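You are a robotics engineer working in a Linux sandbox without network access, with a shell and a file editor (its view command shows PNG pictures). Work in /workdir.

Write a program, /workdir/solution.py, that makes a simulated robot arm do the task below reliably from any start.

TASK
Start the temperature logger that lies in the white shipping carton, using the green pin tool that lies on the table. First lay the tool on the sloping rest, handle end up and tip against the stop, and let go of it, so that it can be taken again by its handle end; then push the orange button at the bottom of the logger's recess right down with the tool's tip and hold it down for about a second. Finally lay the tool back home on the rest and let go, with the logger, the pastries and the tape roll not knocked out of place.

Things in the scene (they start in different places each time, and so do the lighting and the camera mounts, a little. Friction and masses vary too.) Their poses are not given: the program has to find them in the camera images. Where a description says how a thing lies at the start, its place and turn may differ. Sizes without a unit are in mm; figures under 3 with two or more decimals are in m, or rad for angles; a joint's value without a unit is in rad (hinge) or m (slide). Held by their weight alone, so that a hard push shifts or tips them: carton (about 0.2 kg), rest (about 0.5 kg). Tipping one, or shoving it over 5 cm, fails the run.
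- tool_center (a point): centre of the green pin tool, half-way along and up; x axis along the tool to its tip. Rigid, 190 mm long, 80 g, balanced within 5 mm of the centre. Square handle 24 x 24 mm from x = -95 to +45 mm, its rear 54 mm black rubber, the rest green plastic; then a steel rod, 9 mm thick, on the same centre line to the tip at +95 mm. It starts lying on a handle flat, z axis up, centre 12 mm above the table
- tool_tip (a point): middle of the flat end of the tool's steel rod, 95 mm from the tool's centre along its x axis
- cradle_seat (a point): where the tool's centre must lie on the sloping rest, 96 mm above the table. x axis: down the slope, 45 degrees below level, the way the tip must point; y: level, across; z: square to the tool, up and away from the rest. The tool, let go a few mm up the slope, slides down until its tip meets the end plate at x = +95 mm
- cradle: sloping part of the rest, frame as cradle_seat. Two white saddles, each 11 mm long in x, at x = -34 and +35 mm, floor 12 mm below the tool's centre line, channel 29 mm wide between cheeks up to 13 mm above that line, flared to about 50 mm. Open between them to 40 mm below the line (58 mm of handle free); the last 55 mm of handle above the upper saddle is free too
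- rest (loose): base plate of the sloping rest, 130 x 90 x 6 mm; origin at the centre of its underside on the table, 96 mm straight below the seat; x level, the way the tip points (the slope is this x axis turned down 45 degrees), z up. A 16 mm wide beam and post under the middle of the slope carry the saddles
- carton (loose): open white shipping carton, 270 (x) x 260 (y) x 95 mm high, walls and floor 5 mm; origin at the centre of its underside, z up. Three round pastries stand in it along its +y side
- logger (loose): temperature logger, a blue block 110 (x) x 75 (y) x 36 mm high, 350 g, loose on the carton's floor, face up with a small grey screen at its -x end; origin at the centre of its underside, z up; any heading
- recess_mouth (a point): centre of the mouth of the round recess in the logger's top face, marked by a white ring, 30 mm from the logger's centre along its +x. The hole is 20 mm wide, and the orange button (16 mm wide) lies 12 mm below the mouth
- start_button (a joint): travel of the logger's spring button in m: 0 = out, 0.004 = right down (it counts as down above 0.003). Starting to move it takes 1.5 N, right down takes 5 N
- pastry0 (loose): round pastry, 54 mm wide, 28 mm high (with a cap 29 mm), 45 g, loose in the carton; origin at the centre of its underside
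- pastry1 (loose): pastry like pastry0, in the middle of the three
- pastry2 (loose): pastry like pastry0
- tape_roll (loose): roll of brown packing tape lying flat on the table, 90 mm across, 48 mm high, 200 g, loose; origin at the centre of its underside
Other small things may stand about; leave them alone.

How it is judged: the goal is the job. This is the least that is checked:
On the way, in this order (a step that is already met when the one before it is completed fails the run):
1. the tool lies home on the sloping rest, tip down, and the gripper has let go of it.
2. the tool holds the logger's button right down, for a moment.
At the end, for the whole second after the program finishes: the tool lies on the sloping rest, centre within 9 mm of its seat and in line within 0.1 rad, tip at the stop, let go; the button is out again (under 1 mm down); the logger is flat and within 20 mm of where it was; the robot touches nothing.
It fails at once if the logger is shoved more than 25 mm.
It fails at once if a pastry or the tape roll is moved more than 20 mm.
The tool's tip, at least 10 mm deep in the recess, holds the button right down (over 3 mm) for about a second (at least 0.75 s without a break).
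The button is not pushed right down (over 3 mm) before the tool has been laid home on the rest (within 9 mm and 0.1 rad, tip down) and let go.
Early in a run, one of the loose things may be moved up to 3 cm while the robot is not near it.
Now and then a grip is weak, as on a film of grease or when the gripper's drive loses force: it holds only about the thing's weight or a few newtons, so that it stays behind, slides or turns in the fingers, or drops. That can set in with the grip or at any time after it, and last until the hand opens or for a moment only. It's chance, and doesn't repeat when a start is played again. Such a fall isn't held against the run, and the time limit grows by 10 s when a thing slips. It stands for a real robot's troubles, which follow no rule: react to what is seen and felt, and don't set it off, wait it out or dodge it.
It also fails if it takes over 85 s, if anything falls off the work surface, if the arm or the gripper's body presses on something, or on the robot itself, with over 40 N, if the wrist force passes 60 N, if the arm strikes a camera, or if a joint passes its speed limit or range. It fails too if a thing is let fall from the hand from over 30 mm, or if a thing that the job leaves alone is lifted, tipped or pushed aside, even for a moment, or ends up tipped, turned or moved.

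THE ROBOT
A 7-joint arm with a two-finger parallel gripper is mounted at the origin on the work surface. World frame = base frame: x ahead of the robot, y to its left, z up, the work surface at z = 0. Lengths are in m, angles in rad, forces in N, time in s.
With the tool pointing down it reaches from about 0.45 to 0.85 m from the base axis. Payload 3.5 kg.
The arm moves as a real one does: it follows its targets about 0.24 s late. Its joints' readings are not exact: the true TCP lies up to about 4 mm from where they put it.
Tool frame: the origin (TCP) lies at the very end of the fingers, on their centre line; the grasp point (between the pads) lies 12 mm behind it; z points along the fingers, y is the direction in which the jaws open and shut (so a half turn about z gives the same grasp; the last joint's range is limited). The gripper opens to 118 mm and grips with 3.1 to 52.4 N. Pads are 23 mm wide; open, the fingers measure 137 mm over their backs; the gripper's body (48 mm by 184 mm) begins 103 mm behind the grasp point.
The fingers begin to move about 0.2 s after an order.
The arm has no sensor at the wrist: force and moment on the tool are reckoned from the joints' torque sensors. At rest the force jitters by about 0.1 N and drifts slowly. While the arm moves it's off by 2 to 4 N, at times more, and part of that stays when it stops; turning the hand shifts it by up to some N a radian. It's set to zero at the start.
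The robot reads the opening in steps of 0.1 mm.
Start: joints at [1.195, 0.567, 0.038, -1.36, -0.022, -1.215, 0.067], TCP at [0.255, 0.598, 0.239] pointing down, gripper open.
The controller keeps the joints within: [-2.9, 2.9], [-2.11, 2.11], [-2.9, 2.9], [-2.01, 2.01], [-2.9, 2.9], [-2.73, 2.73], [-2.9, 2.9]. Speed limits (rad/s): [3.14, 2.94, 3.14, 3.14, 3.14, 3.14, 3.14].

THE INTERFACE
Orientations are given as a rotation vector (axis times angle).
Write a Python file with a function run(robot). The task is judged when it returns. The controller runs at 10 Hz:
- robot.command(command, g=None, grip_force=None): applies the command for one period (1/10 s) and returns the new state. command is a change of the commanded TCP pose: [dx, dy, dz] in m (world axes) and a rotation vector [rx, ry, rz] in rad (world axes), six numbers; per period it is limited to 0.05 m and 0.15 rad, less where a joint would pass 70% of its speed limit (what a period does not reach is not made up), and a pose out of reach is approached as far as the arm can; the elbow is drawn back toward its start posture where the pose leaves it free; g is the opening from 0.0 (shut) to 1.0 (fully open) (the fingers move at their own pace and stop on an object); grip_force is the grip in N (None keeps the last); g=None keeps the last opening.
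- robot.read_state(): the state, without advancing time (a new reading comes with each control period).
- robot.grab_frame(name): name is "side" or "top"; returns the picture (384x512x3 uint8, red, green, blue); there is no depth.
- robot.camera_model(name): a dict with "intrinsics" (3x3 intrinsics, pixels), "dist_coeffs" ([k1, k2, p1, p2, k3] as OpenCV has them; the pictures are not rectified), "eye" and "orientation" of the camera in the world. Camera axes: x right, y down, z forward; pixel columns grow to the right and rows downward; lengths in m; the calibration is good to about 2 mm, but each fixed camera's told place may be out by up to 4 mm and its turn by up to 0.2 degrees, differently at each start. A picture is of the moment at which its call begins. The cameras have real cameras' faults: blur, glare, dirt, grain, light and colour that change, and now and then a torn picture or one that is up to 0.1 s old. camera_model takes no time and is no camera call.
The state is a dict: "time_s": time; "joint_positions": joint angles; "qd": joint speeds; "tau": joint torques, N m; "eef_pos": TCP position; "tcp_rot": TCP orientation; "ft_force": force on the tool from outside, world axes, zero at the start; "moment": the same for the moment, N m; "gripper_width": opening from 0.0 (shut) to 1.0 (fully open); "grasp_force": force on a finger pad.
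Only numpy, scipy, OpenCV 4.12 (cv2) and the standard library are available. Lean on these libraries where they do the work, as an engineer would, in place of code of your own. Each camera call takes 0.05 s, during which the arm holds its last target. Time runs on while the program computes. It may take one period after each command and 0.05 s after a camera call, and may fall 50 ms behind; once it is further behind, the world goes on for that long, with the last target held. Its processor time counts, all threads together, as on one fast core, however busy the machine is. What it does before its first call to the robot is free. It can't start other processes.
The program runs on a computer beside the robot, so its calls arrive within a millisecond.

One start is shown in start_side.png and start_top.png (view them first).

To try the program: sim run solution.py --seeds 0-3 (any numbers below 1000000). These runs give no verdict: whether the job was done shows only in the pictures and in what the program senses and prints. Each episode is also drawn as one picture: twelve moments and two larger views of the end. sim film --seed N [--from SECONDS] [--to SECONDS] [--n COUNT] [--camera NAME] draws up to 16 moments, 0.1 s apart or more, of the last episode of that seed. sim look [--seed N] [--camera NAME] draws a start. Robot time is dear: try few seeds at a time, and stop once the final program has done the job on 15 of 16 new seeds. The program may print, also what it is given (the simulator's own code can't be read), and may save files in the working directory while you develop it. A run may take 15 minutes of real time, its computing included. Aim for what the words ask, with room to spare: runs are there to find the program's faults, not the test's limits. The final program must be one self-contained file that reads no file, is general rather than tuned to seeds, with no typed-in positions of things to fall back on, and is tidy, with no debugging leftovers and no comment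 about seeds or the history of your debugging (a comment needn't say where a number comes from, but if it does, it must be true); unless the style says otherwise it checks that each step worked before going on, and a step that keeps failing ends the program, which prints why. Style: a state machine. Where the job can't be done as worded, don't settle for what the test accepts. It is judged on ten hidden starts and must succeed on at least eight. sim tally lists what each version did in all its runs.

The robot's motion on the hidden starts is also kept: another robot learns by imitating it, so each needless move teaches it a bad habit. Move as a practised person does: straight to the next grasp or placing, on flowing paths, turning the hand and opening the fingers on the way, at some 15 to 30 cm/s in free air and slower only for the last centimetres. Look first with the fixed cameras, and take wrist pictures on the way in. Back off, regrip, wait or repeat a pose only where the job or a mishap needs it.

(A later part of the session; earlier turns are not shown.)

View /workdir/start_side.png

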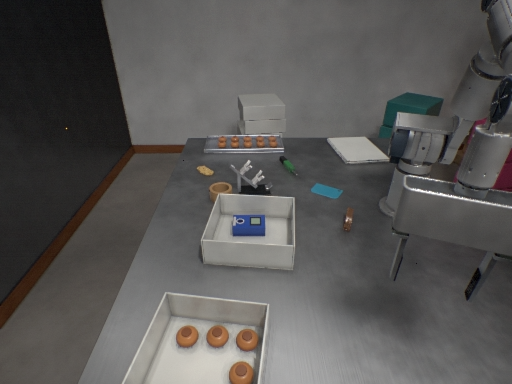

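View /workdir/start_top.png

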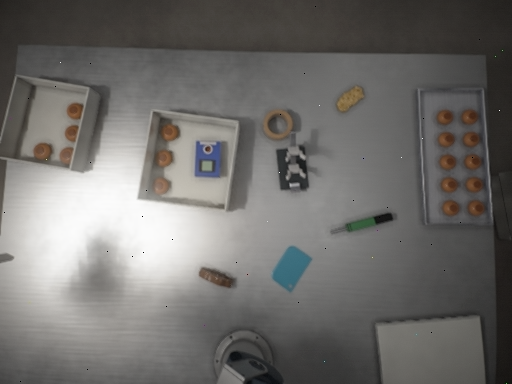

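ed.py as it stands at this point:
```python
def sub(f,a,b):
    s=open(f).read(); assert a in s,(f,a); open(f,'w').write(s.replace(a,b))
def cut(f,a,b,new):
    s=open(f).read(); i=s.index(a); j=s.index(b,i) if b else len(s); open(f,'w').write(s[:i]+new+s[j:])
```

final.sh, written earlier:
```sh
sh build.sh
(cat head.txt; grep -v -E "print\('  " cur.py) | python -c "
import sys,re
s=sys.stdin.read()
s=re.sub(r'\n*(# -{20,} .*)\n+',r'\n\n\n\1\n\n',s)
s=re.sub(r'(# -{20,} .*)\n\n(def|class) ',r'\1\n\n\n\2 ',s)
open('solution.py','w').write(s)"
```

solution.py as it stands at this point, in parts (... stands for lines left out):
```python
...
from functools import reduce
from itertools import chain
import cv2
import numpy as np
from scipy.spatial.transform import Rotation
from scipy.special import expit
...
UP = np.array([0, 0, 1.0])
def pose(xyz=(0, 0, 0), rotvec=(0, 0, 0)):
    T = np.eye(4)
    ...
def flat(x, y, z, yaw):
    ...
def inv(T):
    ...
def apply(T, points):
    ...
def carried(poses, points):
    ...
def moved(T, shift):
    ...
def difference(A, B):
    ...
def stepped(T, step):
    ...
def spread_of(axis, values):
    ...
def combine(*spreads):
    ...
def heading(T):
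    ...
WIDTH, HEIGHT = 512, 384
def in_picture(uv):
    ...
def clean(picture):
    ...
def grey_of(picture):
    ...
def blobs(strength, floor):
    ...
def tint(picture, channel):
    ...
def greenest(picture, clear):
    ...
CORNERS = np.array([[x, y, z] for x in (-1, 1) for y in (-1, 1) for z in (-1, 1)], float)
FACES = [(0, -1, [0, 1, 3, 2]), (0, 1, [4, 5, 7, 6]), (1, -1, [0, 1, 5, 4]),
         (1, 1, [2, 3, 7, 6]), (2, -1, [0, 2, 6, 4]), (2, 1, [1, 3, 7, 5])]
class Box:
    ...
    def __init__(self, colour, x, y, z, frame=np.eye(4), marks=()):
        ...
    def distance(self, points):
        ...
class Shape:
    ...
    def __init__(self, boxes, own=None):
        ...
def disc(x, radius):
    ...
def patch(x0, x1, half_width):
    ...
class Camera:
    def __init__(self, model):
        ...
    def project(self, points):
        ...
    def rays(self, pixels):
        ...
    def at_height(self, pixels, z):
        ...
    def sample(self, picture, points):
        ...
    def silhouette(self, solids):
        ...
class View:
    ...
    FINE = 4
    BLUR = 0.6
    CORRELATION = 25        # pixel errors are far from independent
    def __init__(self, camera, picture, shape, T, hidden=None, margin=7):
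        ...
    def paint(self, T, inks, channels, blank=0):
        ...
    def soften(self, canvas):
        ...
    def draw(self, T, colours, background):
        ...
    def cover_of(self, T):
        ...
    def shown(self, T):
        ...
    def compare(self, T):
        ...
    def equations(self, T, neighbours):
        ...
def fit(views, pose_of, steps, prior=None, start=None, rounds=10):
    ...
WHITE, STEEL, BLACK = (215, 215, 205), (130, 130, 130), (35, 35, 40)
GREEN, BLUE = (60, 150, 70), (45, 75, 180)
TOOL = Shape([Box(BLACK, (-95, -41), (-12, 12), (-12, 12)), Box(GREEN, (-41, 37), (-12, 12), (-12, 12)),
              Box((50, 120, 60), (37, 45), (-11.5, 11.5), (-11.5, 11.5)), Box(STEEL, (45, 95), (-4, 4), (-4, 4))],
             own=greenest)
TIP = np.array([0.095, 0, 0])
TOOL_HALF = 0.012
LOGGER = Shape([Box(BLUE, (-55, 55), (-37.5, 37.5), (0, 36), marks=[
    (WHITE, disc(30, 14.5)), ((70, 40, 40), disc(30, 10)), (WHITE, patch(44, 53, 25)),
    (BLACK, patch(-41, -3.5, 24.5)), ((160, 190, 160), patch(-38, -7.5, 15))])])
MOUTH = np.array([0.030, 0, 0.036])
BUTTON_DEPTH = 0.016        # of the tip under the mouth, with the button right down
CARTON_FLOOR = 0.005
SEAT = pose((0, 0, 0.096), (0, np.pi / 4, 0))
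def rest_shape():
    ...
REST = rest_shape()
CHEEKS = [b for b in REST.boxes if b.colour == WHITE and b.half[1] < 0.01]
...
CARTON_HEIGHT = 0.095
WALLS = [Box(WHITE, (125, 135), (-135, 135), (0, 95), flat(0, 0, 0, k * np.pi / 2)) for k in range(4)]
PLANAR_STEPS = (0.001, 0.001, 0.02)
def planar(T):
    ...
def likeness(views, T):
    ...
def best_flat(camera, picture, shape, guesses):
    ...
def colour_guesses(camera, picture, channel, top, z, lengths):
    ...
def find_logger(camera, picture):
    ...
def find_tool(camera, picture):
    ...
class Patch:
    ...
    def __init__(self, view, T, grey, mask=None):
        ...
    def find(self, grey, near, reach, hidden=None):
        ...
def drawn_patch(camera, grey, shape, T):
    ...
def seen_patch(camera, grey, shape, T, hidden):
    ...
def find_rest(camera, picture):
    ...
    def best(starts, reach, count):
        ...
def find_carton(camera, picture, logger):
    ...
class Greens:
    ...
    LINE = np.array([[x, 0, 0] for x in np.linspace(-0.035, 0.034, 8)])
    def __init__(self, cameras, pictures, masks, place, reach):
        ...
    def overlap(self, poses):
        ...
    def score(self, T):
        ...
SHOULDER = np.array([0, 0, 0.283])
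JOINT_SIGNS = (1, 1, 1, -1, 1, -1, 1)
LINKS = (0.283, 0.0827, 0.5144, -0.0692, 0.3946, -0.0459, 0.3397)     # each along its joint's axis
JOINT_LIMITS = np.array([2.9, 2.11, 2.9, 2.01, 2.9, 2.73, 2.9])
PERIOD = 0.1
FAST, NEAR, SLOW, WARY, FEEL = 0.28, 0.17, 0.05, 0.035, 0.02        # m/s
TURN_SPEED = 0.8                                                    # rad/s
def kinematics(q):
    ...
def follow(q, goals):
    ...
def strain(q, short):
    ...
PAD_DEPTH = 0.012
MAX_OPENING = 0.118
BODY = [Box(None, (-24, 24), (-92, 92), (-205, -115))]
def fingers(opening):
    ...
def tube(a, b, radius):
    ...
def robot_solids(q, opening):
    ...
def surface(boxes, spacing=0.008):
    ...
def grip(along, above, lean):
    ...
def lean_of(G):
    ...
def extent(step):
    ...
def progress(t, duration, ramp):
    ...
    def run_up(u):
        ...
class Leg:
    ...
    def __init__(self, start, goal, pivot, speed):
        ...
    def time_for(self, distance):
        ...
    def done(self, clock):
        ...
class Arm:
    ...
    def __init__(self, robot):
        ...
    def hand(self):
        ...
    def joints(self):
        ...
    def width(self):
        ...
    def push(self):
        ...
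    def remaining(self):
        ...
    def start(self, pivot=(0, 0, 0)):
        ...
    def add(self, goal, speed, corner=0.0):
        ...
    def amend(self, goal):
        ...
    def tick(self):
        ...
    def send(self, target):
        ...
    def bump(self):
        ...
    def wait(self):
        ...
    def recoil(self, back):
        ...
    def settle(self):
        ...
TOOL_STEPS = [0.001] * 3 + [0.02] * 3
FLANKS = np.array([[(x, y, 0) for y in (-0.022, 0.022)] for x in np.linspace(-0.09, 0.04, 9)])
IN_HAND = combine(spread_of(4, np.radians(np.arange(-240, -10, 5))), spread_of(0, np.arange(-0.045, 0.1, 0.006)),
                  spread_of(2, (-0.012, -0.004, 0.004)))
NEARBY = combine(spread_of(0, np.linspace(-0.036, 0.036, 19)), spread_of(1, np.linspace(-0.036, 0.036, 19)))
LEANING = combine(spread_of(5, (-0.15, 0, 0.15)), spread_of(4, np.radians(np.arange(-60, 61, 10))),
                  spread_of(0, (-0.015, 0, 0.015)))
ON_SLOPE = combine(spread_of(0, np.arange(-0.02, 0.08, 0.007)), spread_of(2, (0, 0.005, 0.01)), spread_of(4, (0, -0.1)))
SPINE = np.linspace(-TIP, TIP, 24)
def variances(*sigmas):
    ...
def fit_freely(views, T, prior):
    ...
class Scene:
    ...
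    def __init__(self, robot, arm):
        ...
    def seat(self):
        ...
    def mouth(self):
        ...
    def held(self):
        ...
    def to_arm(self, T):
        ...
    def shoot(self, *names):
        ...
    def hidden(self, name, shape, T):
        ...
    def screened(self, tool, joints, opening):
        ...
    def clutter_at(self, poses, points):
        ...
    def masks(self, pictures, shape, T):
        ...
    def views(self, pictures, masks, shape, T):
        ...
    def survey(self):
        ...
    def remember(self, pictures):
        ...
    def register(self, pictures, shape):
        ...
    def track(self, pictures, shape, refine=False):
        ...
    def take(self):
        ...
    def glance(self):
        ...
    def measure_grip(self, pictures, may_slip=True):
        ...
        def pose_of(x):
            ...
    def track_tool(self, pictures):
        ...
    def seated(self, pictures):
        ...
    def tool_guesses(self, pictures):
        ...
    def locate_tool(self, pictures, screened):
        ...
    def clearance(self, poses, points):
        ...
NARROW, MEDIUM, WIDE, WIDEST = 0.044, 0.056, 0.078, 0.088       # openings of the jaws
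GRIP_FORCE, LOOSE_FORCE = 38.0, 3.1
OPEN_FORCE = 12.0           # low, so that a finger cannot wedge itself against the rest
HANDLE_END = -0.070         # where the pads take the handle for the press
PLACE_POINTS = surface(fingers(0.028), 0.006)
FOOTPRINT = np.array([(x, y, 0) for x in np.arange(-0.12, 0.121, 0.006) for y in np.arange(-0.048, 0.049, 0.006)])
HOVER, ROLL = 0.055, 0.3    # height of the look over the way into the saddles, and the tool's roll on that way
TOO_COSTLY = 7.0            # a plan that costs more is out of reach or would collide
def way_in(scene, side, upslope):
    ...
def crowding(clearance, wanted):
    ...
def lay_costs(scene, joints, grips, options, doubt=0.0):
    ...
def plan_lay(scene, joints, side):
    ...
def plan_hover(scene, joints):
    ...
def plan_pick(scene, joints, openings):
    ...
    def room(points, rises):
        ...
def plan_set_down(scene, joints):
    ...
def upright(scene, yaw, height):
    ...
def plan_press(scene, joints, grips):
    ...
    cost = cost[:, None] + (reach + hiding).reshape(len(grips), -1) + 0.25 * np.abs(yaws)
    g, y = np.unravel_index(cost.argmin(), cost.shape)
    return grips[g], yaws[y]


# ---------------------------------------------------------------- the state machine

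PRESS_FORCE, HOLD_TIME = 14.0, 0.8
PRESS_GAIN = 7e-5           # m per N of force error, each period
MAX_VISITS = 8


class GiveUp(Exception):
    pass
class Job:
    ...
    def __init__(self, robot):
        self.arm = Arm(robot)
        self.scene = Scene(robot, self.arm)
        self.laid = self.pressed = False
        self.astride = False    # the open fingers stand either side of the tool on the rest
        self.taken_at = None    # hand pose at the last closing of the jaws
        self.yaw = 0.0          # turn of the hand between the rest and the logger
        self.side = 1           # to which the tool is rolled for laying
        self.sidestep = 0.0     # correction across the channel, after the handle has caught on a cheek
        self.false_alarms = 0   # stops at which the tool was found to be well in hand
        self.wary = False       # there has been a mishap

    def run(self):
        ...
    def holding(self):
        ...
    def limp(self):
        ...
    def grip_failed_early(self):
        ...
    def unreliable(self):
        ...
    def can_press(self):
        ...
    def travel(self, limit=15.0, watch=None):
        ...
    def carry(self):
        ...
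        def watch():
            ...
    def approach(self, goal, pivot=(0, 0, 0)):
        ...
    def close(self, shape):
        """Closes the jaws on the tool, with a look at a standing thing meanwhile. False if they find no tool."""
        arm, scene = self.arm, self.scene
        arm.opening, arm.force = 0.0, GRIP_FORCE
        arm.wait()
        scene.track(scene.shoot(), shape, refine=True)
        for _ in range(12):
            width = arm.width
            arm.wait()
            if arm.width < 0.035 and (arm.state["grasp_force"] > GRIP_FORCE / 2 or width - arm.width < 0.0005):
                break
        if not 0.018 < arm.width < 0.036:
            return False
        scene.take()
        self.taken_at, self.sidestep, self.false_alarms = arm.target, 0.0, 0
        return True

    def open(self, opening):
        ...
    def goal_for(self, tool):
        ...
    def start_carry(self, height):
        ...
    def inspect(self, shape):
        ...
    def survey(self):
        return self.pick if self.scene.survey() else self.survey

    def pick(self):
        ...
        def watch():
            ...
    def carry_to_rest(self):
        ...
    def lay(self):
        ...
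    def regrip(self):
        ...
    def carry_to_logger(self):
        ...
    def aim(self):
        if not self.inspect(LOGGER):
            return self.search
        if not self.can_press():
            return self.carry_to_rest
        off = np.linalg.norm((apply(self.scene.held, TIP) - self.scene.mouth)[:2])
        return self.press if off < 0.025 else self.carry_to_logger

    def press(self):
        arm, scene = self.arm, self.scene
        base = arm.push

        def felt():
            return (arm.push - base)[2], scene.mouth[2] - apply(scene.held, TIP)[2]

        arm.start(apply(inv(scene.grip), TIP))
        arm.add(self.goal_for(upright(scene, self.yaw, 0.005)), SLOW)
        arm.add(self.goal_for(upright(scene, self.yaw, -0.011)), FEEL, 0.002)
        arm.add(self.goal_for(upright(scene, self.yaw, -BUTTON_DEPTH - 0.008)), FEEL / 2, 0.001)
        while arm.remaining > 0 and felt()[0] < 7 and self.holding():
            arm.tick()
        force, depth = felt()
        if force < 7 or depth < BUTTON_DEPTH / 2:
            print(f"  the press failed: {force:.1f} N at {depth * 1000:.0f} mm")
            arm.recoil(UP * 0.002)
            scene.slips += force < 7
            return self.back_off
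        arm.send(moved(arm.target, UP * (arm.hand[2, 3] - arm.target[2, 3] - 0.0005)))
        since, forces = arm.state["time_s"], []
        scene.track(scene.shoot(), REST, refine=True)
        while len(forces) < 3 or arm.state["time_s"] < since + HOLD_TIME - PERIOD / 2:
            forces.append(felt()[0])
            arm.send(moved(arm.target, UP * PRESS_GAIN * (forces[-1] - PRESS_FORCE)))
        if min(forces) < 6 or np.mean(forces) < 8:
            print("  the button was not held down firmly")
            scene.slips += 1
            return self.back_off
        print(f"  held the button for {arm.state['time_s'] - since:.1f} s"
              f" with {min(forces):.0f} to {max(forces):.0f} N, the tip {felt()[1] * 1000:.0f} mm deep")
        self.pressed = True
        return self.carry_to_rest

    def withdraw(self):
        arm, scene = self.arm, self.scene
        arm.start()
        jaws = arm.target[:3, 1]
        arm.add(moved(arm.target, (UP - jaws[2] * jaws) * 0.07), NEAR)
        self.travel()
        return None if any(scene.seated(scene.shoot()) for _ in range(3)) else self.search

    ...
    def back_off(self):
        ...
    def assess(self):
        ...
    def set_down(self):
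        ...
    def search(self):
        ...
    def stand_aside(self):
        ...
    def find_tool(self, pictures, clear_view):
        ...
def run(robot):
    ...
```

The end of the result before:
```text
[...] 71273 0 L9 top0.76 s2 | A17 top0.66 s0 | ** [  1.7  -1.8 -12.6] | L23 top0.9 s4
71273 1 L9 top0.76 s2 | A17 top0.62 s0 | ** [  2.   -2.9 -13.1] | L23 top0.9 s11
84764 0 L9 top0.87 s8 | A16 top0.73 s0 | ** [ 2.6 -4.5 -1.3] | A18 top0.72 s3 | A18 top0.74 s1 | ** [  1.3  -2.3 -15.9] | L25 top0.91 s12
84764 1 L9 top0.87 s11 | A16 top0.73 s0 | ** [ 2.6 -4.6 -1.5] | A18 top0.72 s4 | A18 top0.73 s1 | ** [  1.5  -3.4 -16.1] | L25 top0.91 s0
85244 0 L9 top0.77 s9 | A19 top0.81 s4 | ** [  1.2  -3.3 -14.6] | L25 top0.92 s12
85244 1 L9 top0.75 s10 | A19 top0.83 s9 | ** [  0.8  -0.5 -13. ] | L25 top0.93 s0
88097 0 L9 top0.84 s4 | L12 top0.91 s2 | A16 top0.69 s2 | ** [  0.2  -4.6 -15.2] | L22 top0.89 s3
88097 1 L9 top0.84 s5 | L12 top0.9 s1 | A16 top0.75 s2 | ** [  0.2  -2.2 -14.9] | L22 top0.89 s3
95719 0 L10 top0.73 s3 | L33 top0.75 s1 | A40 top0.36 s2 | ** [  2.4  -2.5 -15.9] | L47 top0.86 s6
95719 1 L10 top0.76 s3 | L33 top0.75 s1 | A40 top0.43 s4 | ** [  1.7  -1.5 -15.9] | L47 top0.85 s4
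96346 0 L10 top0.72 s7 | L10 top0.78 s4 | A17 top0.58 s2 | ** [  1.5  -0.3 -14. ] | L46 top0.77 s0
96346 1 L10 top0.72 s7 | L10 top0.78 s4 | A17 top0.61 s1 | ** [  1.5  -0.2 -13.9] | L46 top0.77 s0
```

```bash
cd /workdir; export OPENBLAS_NUM_THREADS=1; python - <<'E'
from ed import *
cut('job.py',"    def press(self):","    def withdraw",'''    def press(self):
        arm, scene = self.arm, self.scene

        def depth():
            return (scene.mouth - apply(scene.held, TIP) - self.tip_error)[2]

        arm.start(apply(inv(scene.grip), TIP))
        for height, speed, corner in ((0.005, SLOW, 0), (-0.011, FEEL, 0.002), (-BUTTON_DEPTH - 0.008, FEEL / 2, 0.001)):
            arm.add(self.goal_for(moved(upright(scene, self.yaw, height), -self.tip_error)), speed, corner)
        # The force reading depends on which way the arm last moved, so its zero is taken on the way down.
        free, start, force = [arm.push[2]], depth(), 0.0
        while arm.remaining > 0 and force < TOUCH_FORCE and self.holding():
            arm.tick()
            if start + 0.002 < depth() < -0.006:
                free.append(arm.push[2])
            force = arm.push[2] - np.median(free[-3:])
        print('  contact', ((apply(scene.held, TIP) - scene.mouth) * 1e3).round(1), round(force, 1), np.round(free, 1))
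        if force < TOUCH_FORCE:
            print("  the tip met too little resistance")
            scene.slips += 1
        elif depth() < 0.0095:
            # The tip stands on the logger's face. An error in its height lies along the side camera's line of sight.
            print("  the tip has missed the recess")
            sight = scene.side.eye - scene.mouth
            self.tip_error = np.clip(depth() + self.tip_error[2], -0.007, 0.007) * sight / sight[2]
        elif self.hold_down(np.median(free[-3:])):
            self.pressed = True
            return self.carry_to_rest
        else:
            print("  the button was not held down firmly")
            scene.slips += 1
        arm.recoil(UP * 0.002)
        return self.back_off

''')
sub('job.py',"""    # The job

""",'''    def hold_down(self, zero):
        """Presses until the force has stayed well above the button's for long enough, with a look at the rest."""
        arm, scene = self.arm, self.scene
        arm.send(moved(arm.target, UP * (arm.hand[2, 3] - arm.target[2, 3] - 0.0005)))
        since, firm = arm.state["time_s"], arm.push[2] - zero > FIRM_FORCE
        scene.track(scene.shoot(), REST, refine=True)
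        for _ in range(20):
            force, now = arm.push[2] - zero, arm.state["time_s"]
            print('  hold', round(force, 1), ((apply(scene.held, TIP) - scene.mouth) * 1e3).round(1))
            since, firm = since if firm else now, force > FIRM_FORCE
            if firm and now > since + HOLD_TIME - PERIOD / 2:
                print(f"  held the button for {now - since:.1f} s, last with {force:.0f} N")
                return True
            arm.send(moved(arm.target, UP * PRESS_GAIN * (force - PRESS_FORCE)))
        return False

    # The job

''')
sub('job.py',"PRESS_FORCE, HOLD_TIME = 14.0, 0.8","TOUCH_FORCE, FIRM_FORCE, PRESS_FORCE = 7.0, 7.5, 14.0\nHOLD_TIME = 0.8             # the arm's lag adds to it")
sub('job.py',"        self.false_alarms = 0 ","        self.tip_error = np.zeros(3)    # felt less seen place of the tip, after it has missed the recess\n        self.false_alarms = 0 ")
sub('job.py',"self.taken_at, self.sidestep, self.false_alarms = arm.target, 0.0, 0","self.taken_at, self.sidestep, self.tip_error, self.false_alarms = arm.target, 0.0, np.zeros(3), 0")
sub('job.py',"""        for height, speed, corner in ((0.005, SLOW, 0), (-0.011, FEEL, 0.002), (-BUTTON_DEPTH - 0.008, FEEL / 2, 0.001)):
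""","""        legs = (0.005, SLOW, 0.0), (-0.011, FEEL, 0.002), (-BUTTON_DEPTH - 0.008, FEEL / 2, 0.001)
        for height, speed, corner in legs:
""")
E
sh final.sh; awk 'length>120' solution.py; sim run dev.py --seeds 2,104,105 2>&1 | grep -v -E "patch|track|->"
```

```text
seed 2: ran (28.39 s, 1.74 s of it while the program computed)
  peaks (forces smoothed over 0.04 s; joint_speed as a share of its limit): {'wrist_N': 32.11, 'joint_speed': 0.41}
  printed:
    id 11867 []
      0.0 s  survey
      0.2 s  pick
      pick [16.  0. -0.] 35.0 0.39 0.15 0.078
      pick [16.  0. -0.] 35.0 0.39 0.15 0.078
      held [-0.9  1.1 -1.1 -1.5 -0.  -0.1 -0.1  5.6 -0.7] [-0.9  1.1 -1.1 -1.5 -0.  -0.1 -0.1  5.6 -0.7] [1.9 1.4 3.7] [(0.69, 0.61)] surp 0.7 dice 0.7 0.7
      6.0 s  carry_to_rest
      hover 1 [-0.15  0.  ] 0.0 [0.59, 0.07]
      held [  1.1  -2.3  -2.5   0.7  -0.    0.6   0.3 -26.5   0.3] [  1.3  -2.2  -2.4   0.7  -0.    0.1   0.3 -12.2   0.3] [0.9 0.6 1.2] [(0.83, 0.77), (0.63, 0.51)] surp 5.6 dice 0.89 0.87
      9.0 s  lay
      seated [ 1.2  0.3  1.7 -0.9 -9.4  2.9] [(0.95, 0.44), (0.47, 0.23)] 0.91 0.85
     11.5 s  regrip
      press 75.0 -80.0 0.39
     13.6 s  carry_to_logger
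     17.3 s  aim
      held [  2.9   1.6  -0.3   0.9  -0.1   1.4   0.7 -16.2   1.9] [ 2.8  1.9 -0.4  0.8 -0.1  1.   0.7 -8.5  2.6] [0.4 1.  1. ] [(0.93, 0.71), (0.65, 0.37)] surp 4.1 dice 0.73 0.78
     17.4 s  press
      contact [  0.7  -0.4 -14.9] 10.2 [-0.5 -0.2 -0.6  0.4  0.1  1.3  0.5]
      hold 15.9 [  1.3  -0.7 -15.2]
      hold 17.2 [  1.5  -0.7 -15.3]
      hold 18.1 [  1.6  -0.8 -15.3]
      hold 19.0 [  1.8  -0.8 -15.4]
      hold 20.6 [  2.   -0.8 -15.4]
      hold 22.2 [  2.2  -0.8 -15.5]
      hold 23.1 [  2.   -1.  -15.5]
      held the button for 0.8 s, last with 23 N
     20.7 s  carry_to_rest
      hover -1 [0. 0.] 0.0 [0.0, 0.0]
      held [-1.7 -3.7  0.4 -1.7 -0.   1.7 -1.  13.5 -0.2] [-1.8 -3.4  1.5 -0.7 -0.1  0.8 -0.9  4.6 -0.5] [0.7 0.6 0.9] [(0.88, 0.68), (0.84, 0.51)] surp 6.2 dice 0.87 0.9
     24.1 s  lay
     26.1 s  withdraw
      seated [-3.1 -2.   1.4 -1.1 -9.9 -2.2] [(0.81, 0.49), (0.85, 0.83)] 0.89 0.8
    Done: the button has been held down and the tool is home.
seed 104: ran (27.45 s, 1.9 s of it while the program computed)
  peaks (forces smoothed over 0.04 s; joint_speed as a share of its limit): {'wrist_N': 27.38, 'joint_speed': 0.42}
  printed:
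    id 46302 []
      0.0 s  survey
      0.2 s  pick
      pick [-63.   0.  -0.] 35.0 0.27 0.6 0.078
      held [-2.7  1.9  0.1 -6.5 -0.   0.  -0.1 -1.   0.1] [-2.7  1.9  0.1 -6.5 -0.   0.  -0.1 -1.   0.1] [2.1 3.2 3.8] [(0.5, 0.26)] surp 1.6 dice 0.85 0.88
      6.8 s  carry_to_rest
      hover 1 [ 0.   -0.25] 0.0 [1.49, 0.83]
      held [-0.5 -0.4 -2.3 -0.7 -0.   4.7  0.5  8.2  0. ] [-0.6 -0.4 -2.  -0.5 -0.1  4.3  0.4  6.9 -0. ] [0.7 0.6 1.6] [(0.37, 0.79), (0.71, 0.48)] surp 3.0 dice 0.76 0.83
      9.8 s  lay
      seated [ 1.   0.8  0.2 -0.8 15.9 -0.3] [(0.55, 0.38), (0.77, 0.2)] 0.81 0.77
     11.9 s  regrip
      press 60.0 -40.0 0.25
     13.5 s  carry_to_logger
     16.6 s  aim
      held [-0.8 -0.7  0.5 -2.3 -0.  -0.4  0.9 -4.4  1.6] [-0.7 -0.8  0.6 -2.  -0.  -0.4  0.8 -3.4  1.6] [0.5 0.7 1.3] [(0.66, 0.64), (0.81, 0.29)] surp 0.9 dice 0.82 0.83
     16.7 s  press
      contact [  0.6   0.1 -14.3] 7.1 [-0.5 -0.1  1.3 -0.5  0.2  1.   1.   0.3]
      hold 10.3 [  1.1  -0.2 -14.4]
      hold 10.3 [  1.1  -0.2 -14.4]
      hold 10.2 [  1.1  -0.2 -14.4]
      hold 10.2 [  1.1  -0.2 -14.4]
      hold 10.2 [  1.1  -0.2 -14.4]
      hold 10.1 [  1.1  -0.2 -14.4]
      hold 8.9 [  1.2  -0.3 -14.3]
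      held the button for 0.8 s, last with 9 N
     20.0 s  carry_to_rest
      hover -1 [0.15 0.  ] 0.0 [0.0, 0.0]
      held [-1.8 -0.8  0.3 -1.6 -0.1 -3.1  0.4 -6.2 -1.3] [-0.9 -1.9 -1.6 -2.  -0.  -0.9  0.9 -3.7 -1.1] [0.7 0.6 1. ] [(0.59, 0.66), (0.78, 0.45)] surp 9.5 dice 0.91 0.9
     23.1 s  lay
     25.1 s  withdraw
      seated [-3.5 -0.9  0.3 -0.9  7.8 -4.7] [(0.54, 0.6), (0.97, 0.39)] 0.85 0.83
    Done: the button has been held down and the tool is home.
seed 105: ran (27.39 s, 1.59 s of it while the program computed)
  peaks (forces smoothed over 0.04 s; joint_speed as a share of its limit): {'wrist_N': 22.02, 'joint_speed': 0.45}
  printed:
    id 55671 []
      0.0 s  survey
      0.2 s  pick
      pick [-64.   0.  -1.] 30.0 0.16 0.07 0.078
      held [ 2.1  2.  -0.6 -0.3 -0.  -0.1  0.1 -0.5  0. ] [ 2.1  2.  -0.6 -0.3 -0.  -0.1  0.1 -0.5  0. ] [1.2 1.7 3.7] [(0.59, 0.18), (0.87, 0.22)] surp 0.6 dice 0.76 0.85
      6.4 s  carry_to_rest
      hover 1 [ 0.   -0.25] 0.0 [0.65, 0.09]
      held [ 0.4 -1.2 -1.  -3.7 -0.1 -0.6  0.3  6.3  0.3] [ 0.9 -1.2  0.  -2.6  0.  -1.1  0.4  3.4  0.5] [0.7 0.6 1.3] [(0.84, 0.8), (0.8, 0.49)] surp 5.8 dice 0.94 0.95
      9.5 s  lay
      seated [ 0.5  0.9 -0.1 -1.   3.1 17.5] [(0.73, 0.38), (0.85, 0.28)] 0.9 0.78
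     11.6 s  regrip
      press 65.0 -40.0 0.24
     13.4 s  carry_to_logger
     16.5 s  aim
      held [-0.4  1.2  1.   1.4 -0.   0.1 -0.8 13.6  2.8] [-0.3  1.2  0.9  1.3 -0.   0.1 -0.8  8.9  2.5] [0.4 0.8 0.7] [(0.75, 0.65), (0.41, 0.26)] surp 2.3 dice 0.68 0.65
     16.6 s  press
      contact [  1.1  -0.1 -15.9] 10.7 [2.6 3.1 1.3 2.3 1.2 0.9 1.9 0.8]
      hold 13.2 [  1.8  -0.8 -16.1]
      hold 13.4 [  1.8  -0.8 -16.1]
      hold 13.3 [  1.8  -0.8 -16.1]
      hold 13.3 [  1.8  -0.8 -16.1]
      hold 13.4 [  1.8  -0.8 -16.1]
      hold 13.3 [  1.8  -0.8 -16.1]
      hold 13.3 [  1.8  -0.8 -16.1]
      held the button for 0.8 s, last with 13 N
     20.0 s  carry_to_rest
      hover -1 [0.15 0.  ] 0.0 [0.0, 0.0]
      held [-0.4  1.4 -0.2 -2.2  0.  -3.1  0.8 -2.8  0.2] [ 1.   0.5 -1.7 -1.9  0.1 -0.8  0.4 -3.6  0.3] [0.7 0.5 0.8] [(0.83, 0.66), (0.91, 0.49)] surp 9.9 dice 0.9 0.91
     23.1 s  lay
     25.1 s  withdraw
      seated [ -2.3  -1.5  -0.4  -1.9 -17.2   0.2] [(0.64, 0.56), (0.8, 0.83)] 0.92 0.82
    Done: the button has been held down and the tool is home.
seed 2 drawn, picture: /workdir/pics/film_63_2.png
seed 104 drawn, picture: /workdir/pics/film_63_104.png
seed 105 drawn, picture: /workdir/pics/film_63_105.png
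3 run
```

```bash
cd /workdir; export OPENBLAS_NUM_THREADS=1; sed -i 's/= 7.0, 7.5, 14.0/= 8.5, 8.0, 14.0/' job.py; sh final.sh; cp solution.py v2.py; sim run solution.py --seeds 106-109 2>&1
```

```text
seed 106: ran (27.73 s, 1.73 s of it while the program computed)
  peaks (forces smoothed over 0.04 s; joint_speed as a share of its limit): {'wrist_N': 28.45, 'joint_speed': 0.4}
  printed:
      0.0 s  survey
      0.2 s  pick
      6.7 s  carry_to_rest
      9.7 s  lay
     11.8 s  regrip
     13.5 s  carry_to_logger
     16.8 s  aim
     16.9 s  press
      held the button for 0.8 s, last with 16 N
     20.3 s  carry_to_rest
     23.4 s  lay
     25.5 s  withdraw
    Done: the button has been held down and the tool is home.
seed 107: ran (28.86 s, 2.06 s of it while the program computed)
  peaks (forces smoothed over 0.04 s; joint_speed as a share of its limit): {'wrist_N': 18.92, 'joint_speed': 0.42}
  printed:
      0.0 s  survey
      0.2 s  pick
      7.0 s  carry_to_rest
     11.1 s  lay
     13.2 s  regrip
     14.8 s  carry_to_logger
     18.1 s  aim
     18.2 s  press
      held the button for 0.8 s, last with 14 N
     21.4 s  carry_to_rest
     24.5 s  lay
     26.6 s  withdraw
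    Done: the button has been held down and the tool is home.
seed 108: ran (37.49 s, 2.24 s of it while the program computed)
  peaks (forces smoothed over 0.04 s; joint_speed as a share of its limit): {'wrist_N': 34.75, 'joint_speed': 0.39}
  printed:
      0.0 s  survey
      0.2 s  pick
      6.8 s  carry_to_rest
      6.8 s  set_down
     10.2 s  back_off
     11.0 s  assess
     11.3 s  search
     11.5 s  pick
     16.3 s  carry_to_rest
     19.3 s  lay
     21.4 s  regrip
     22.7 s  carry_to_logger
     26.4 s  aim
     26.5 s  press
      held the button for 0.8 s, last with 18 N
     29.9 s  carry_to_rest
     33.2 s  lay
     35.2 s  withdraw
    Done: the button has been held down and the tool is home.
seed 109: ran (35.03 s, 6.92 s of it while the program computed)
  peaks (forces smoothed over 0.04 s; joint_speed as a share of its limit): {'wrist_N': 1.03, 'joint_speed': 0.19}
  printed:
      0.0 s  survey
      0.3 s  pick
      the tool lies where the hand cannot take it
      0.3 s  stand_aside
      5.5 s  pick
      the tool lies where the hand cannot take it
      5.5 s  stand_aside
      9.5 s  pick
      the tool lies where the hand cannot take it
      9.5 s  stand_aside
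     13.4 s  pick
      the tool lies where the hand cannot take it
     13.4 s  stand_aside
     17.5 s  pick
      the tool lies where the hand cannot take it
     17.5 s  stand_aside
     21.5 s  pick
      the tool lies where the hand cannot take it
     21.5 s  stand_aside
     25.4 s  pick
      the tool lies where the hand cannot take it
     25.4 s  stand_aside
     29.3 s  pick
      the tool lies where the hand cannot take it
     29.3 s  stand_aside
    Giving up: step 'pick' keeps failing
seed 106 drawn, picture: /workdir/pics/film_67_106.png
seed 107 drawn, picture: /workdir/pics/film_67_107.png
seed 108 drawn, picture: /workdir/pics/film_67_108.png
seed 109 drawn, picture: /workdir/pics/film_67_109.png
4 run
```

```bash
cd /workdir; export OPENBLAS_NUM_THREADS=1; cat > grab.py <<'E'
exec(open('/workdir/dev.py').read().replace("        return self.pick if self.scene.survey() else self.survey","        self.scene.survey();plan_pick(self.scene,self.arm.joints,(WIDE,MEDIUM));print([np.r_[T[:3,3],np.degrees(heading(T))].round(3) for T in self.scene.at.values()])"))
E
python - <<'E'
s=open('dev.py').read().replace("        return self.pick if self.scene.survey() else self.survey","        self.scene.survey();plan_pick(self.scene,self.arm.joints,(WIDE,MEDIUM));print([np.r_[T[:3,3],np.degrees(heading(T))].round(3) for T in self.scene.at.values()])")
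open('grab.py','w').write(s)
E
sim run grab.py --seeds 108-109
```

View /workdir/pics/film_67_109.png

View /workdir/pics/film_67_108.png

```text
seed 108: ran (2.13 s, 0.62 s of it while the program computed)
  peaks (forces smoothed over 0.04 s; joint_speed as a share of its limit): {'wrist_N': 0.11, 'joint_speed': 0.0}
  printed:
    id 72925 []
      0.0 s  survey
      pick [10.  0. -4.] 15.0 0.0 131.82 0.078
    [array([  0.571,   0.167,   0.005, 137.339]), array([   0.427,   -0.074,   -0.   , -168.607]), array([  0.603,  -0.357,   0.012, 176.314])]
    Done: the button has been held down and the tool is home.
seed 109: ran (2.16 s, 0.66 s of it while the program computed)
  peaks (forces smoothed over 0.04 s; joint_speed as a share of its limit): {'wrist_N': 0.11, 'joint_speed': 0.0}
  printed:
    id 57043 []
      0.0 s  survey
      pick [18.  0.  0.] 40.0 0.2 1.74 0.078
    [array([ 0.654,  0.144,  0.005, -2.727]), array([   0.436,   -0.201,   -0.   , -172.674]), array([   0.58 ,   -0.397,    0.012, -175.208])]
    Done: the button has been held down and the tool is home.
2 run
```

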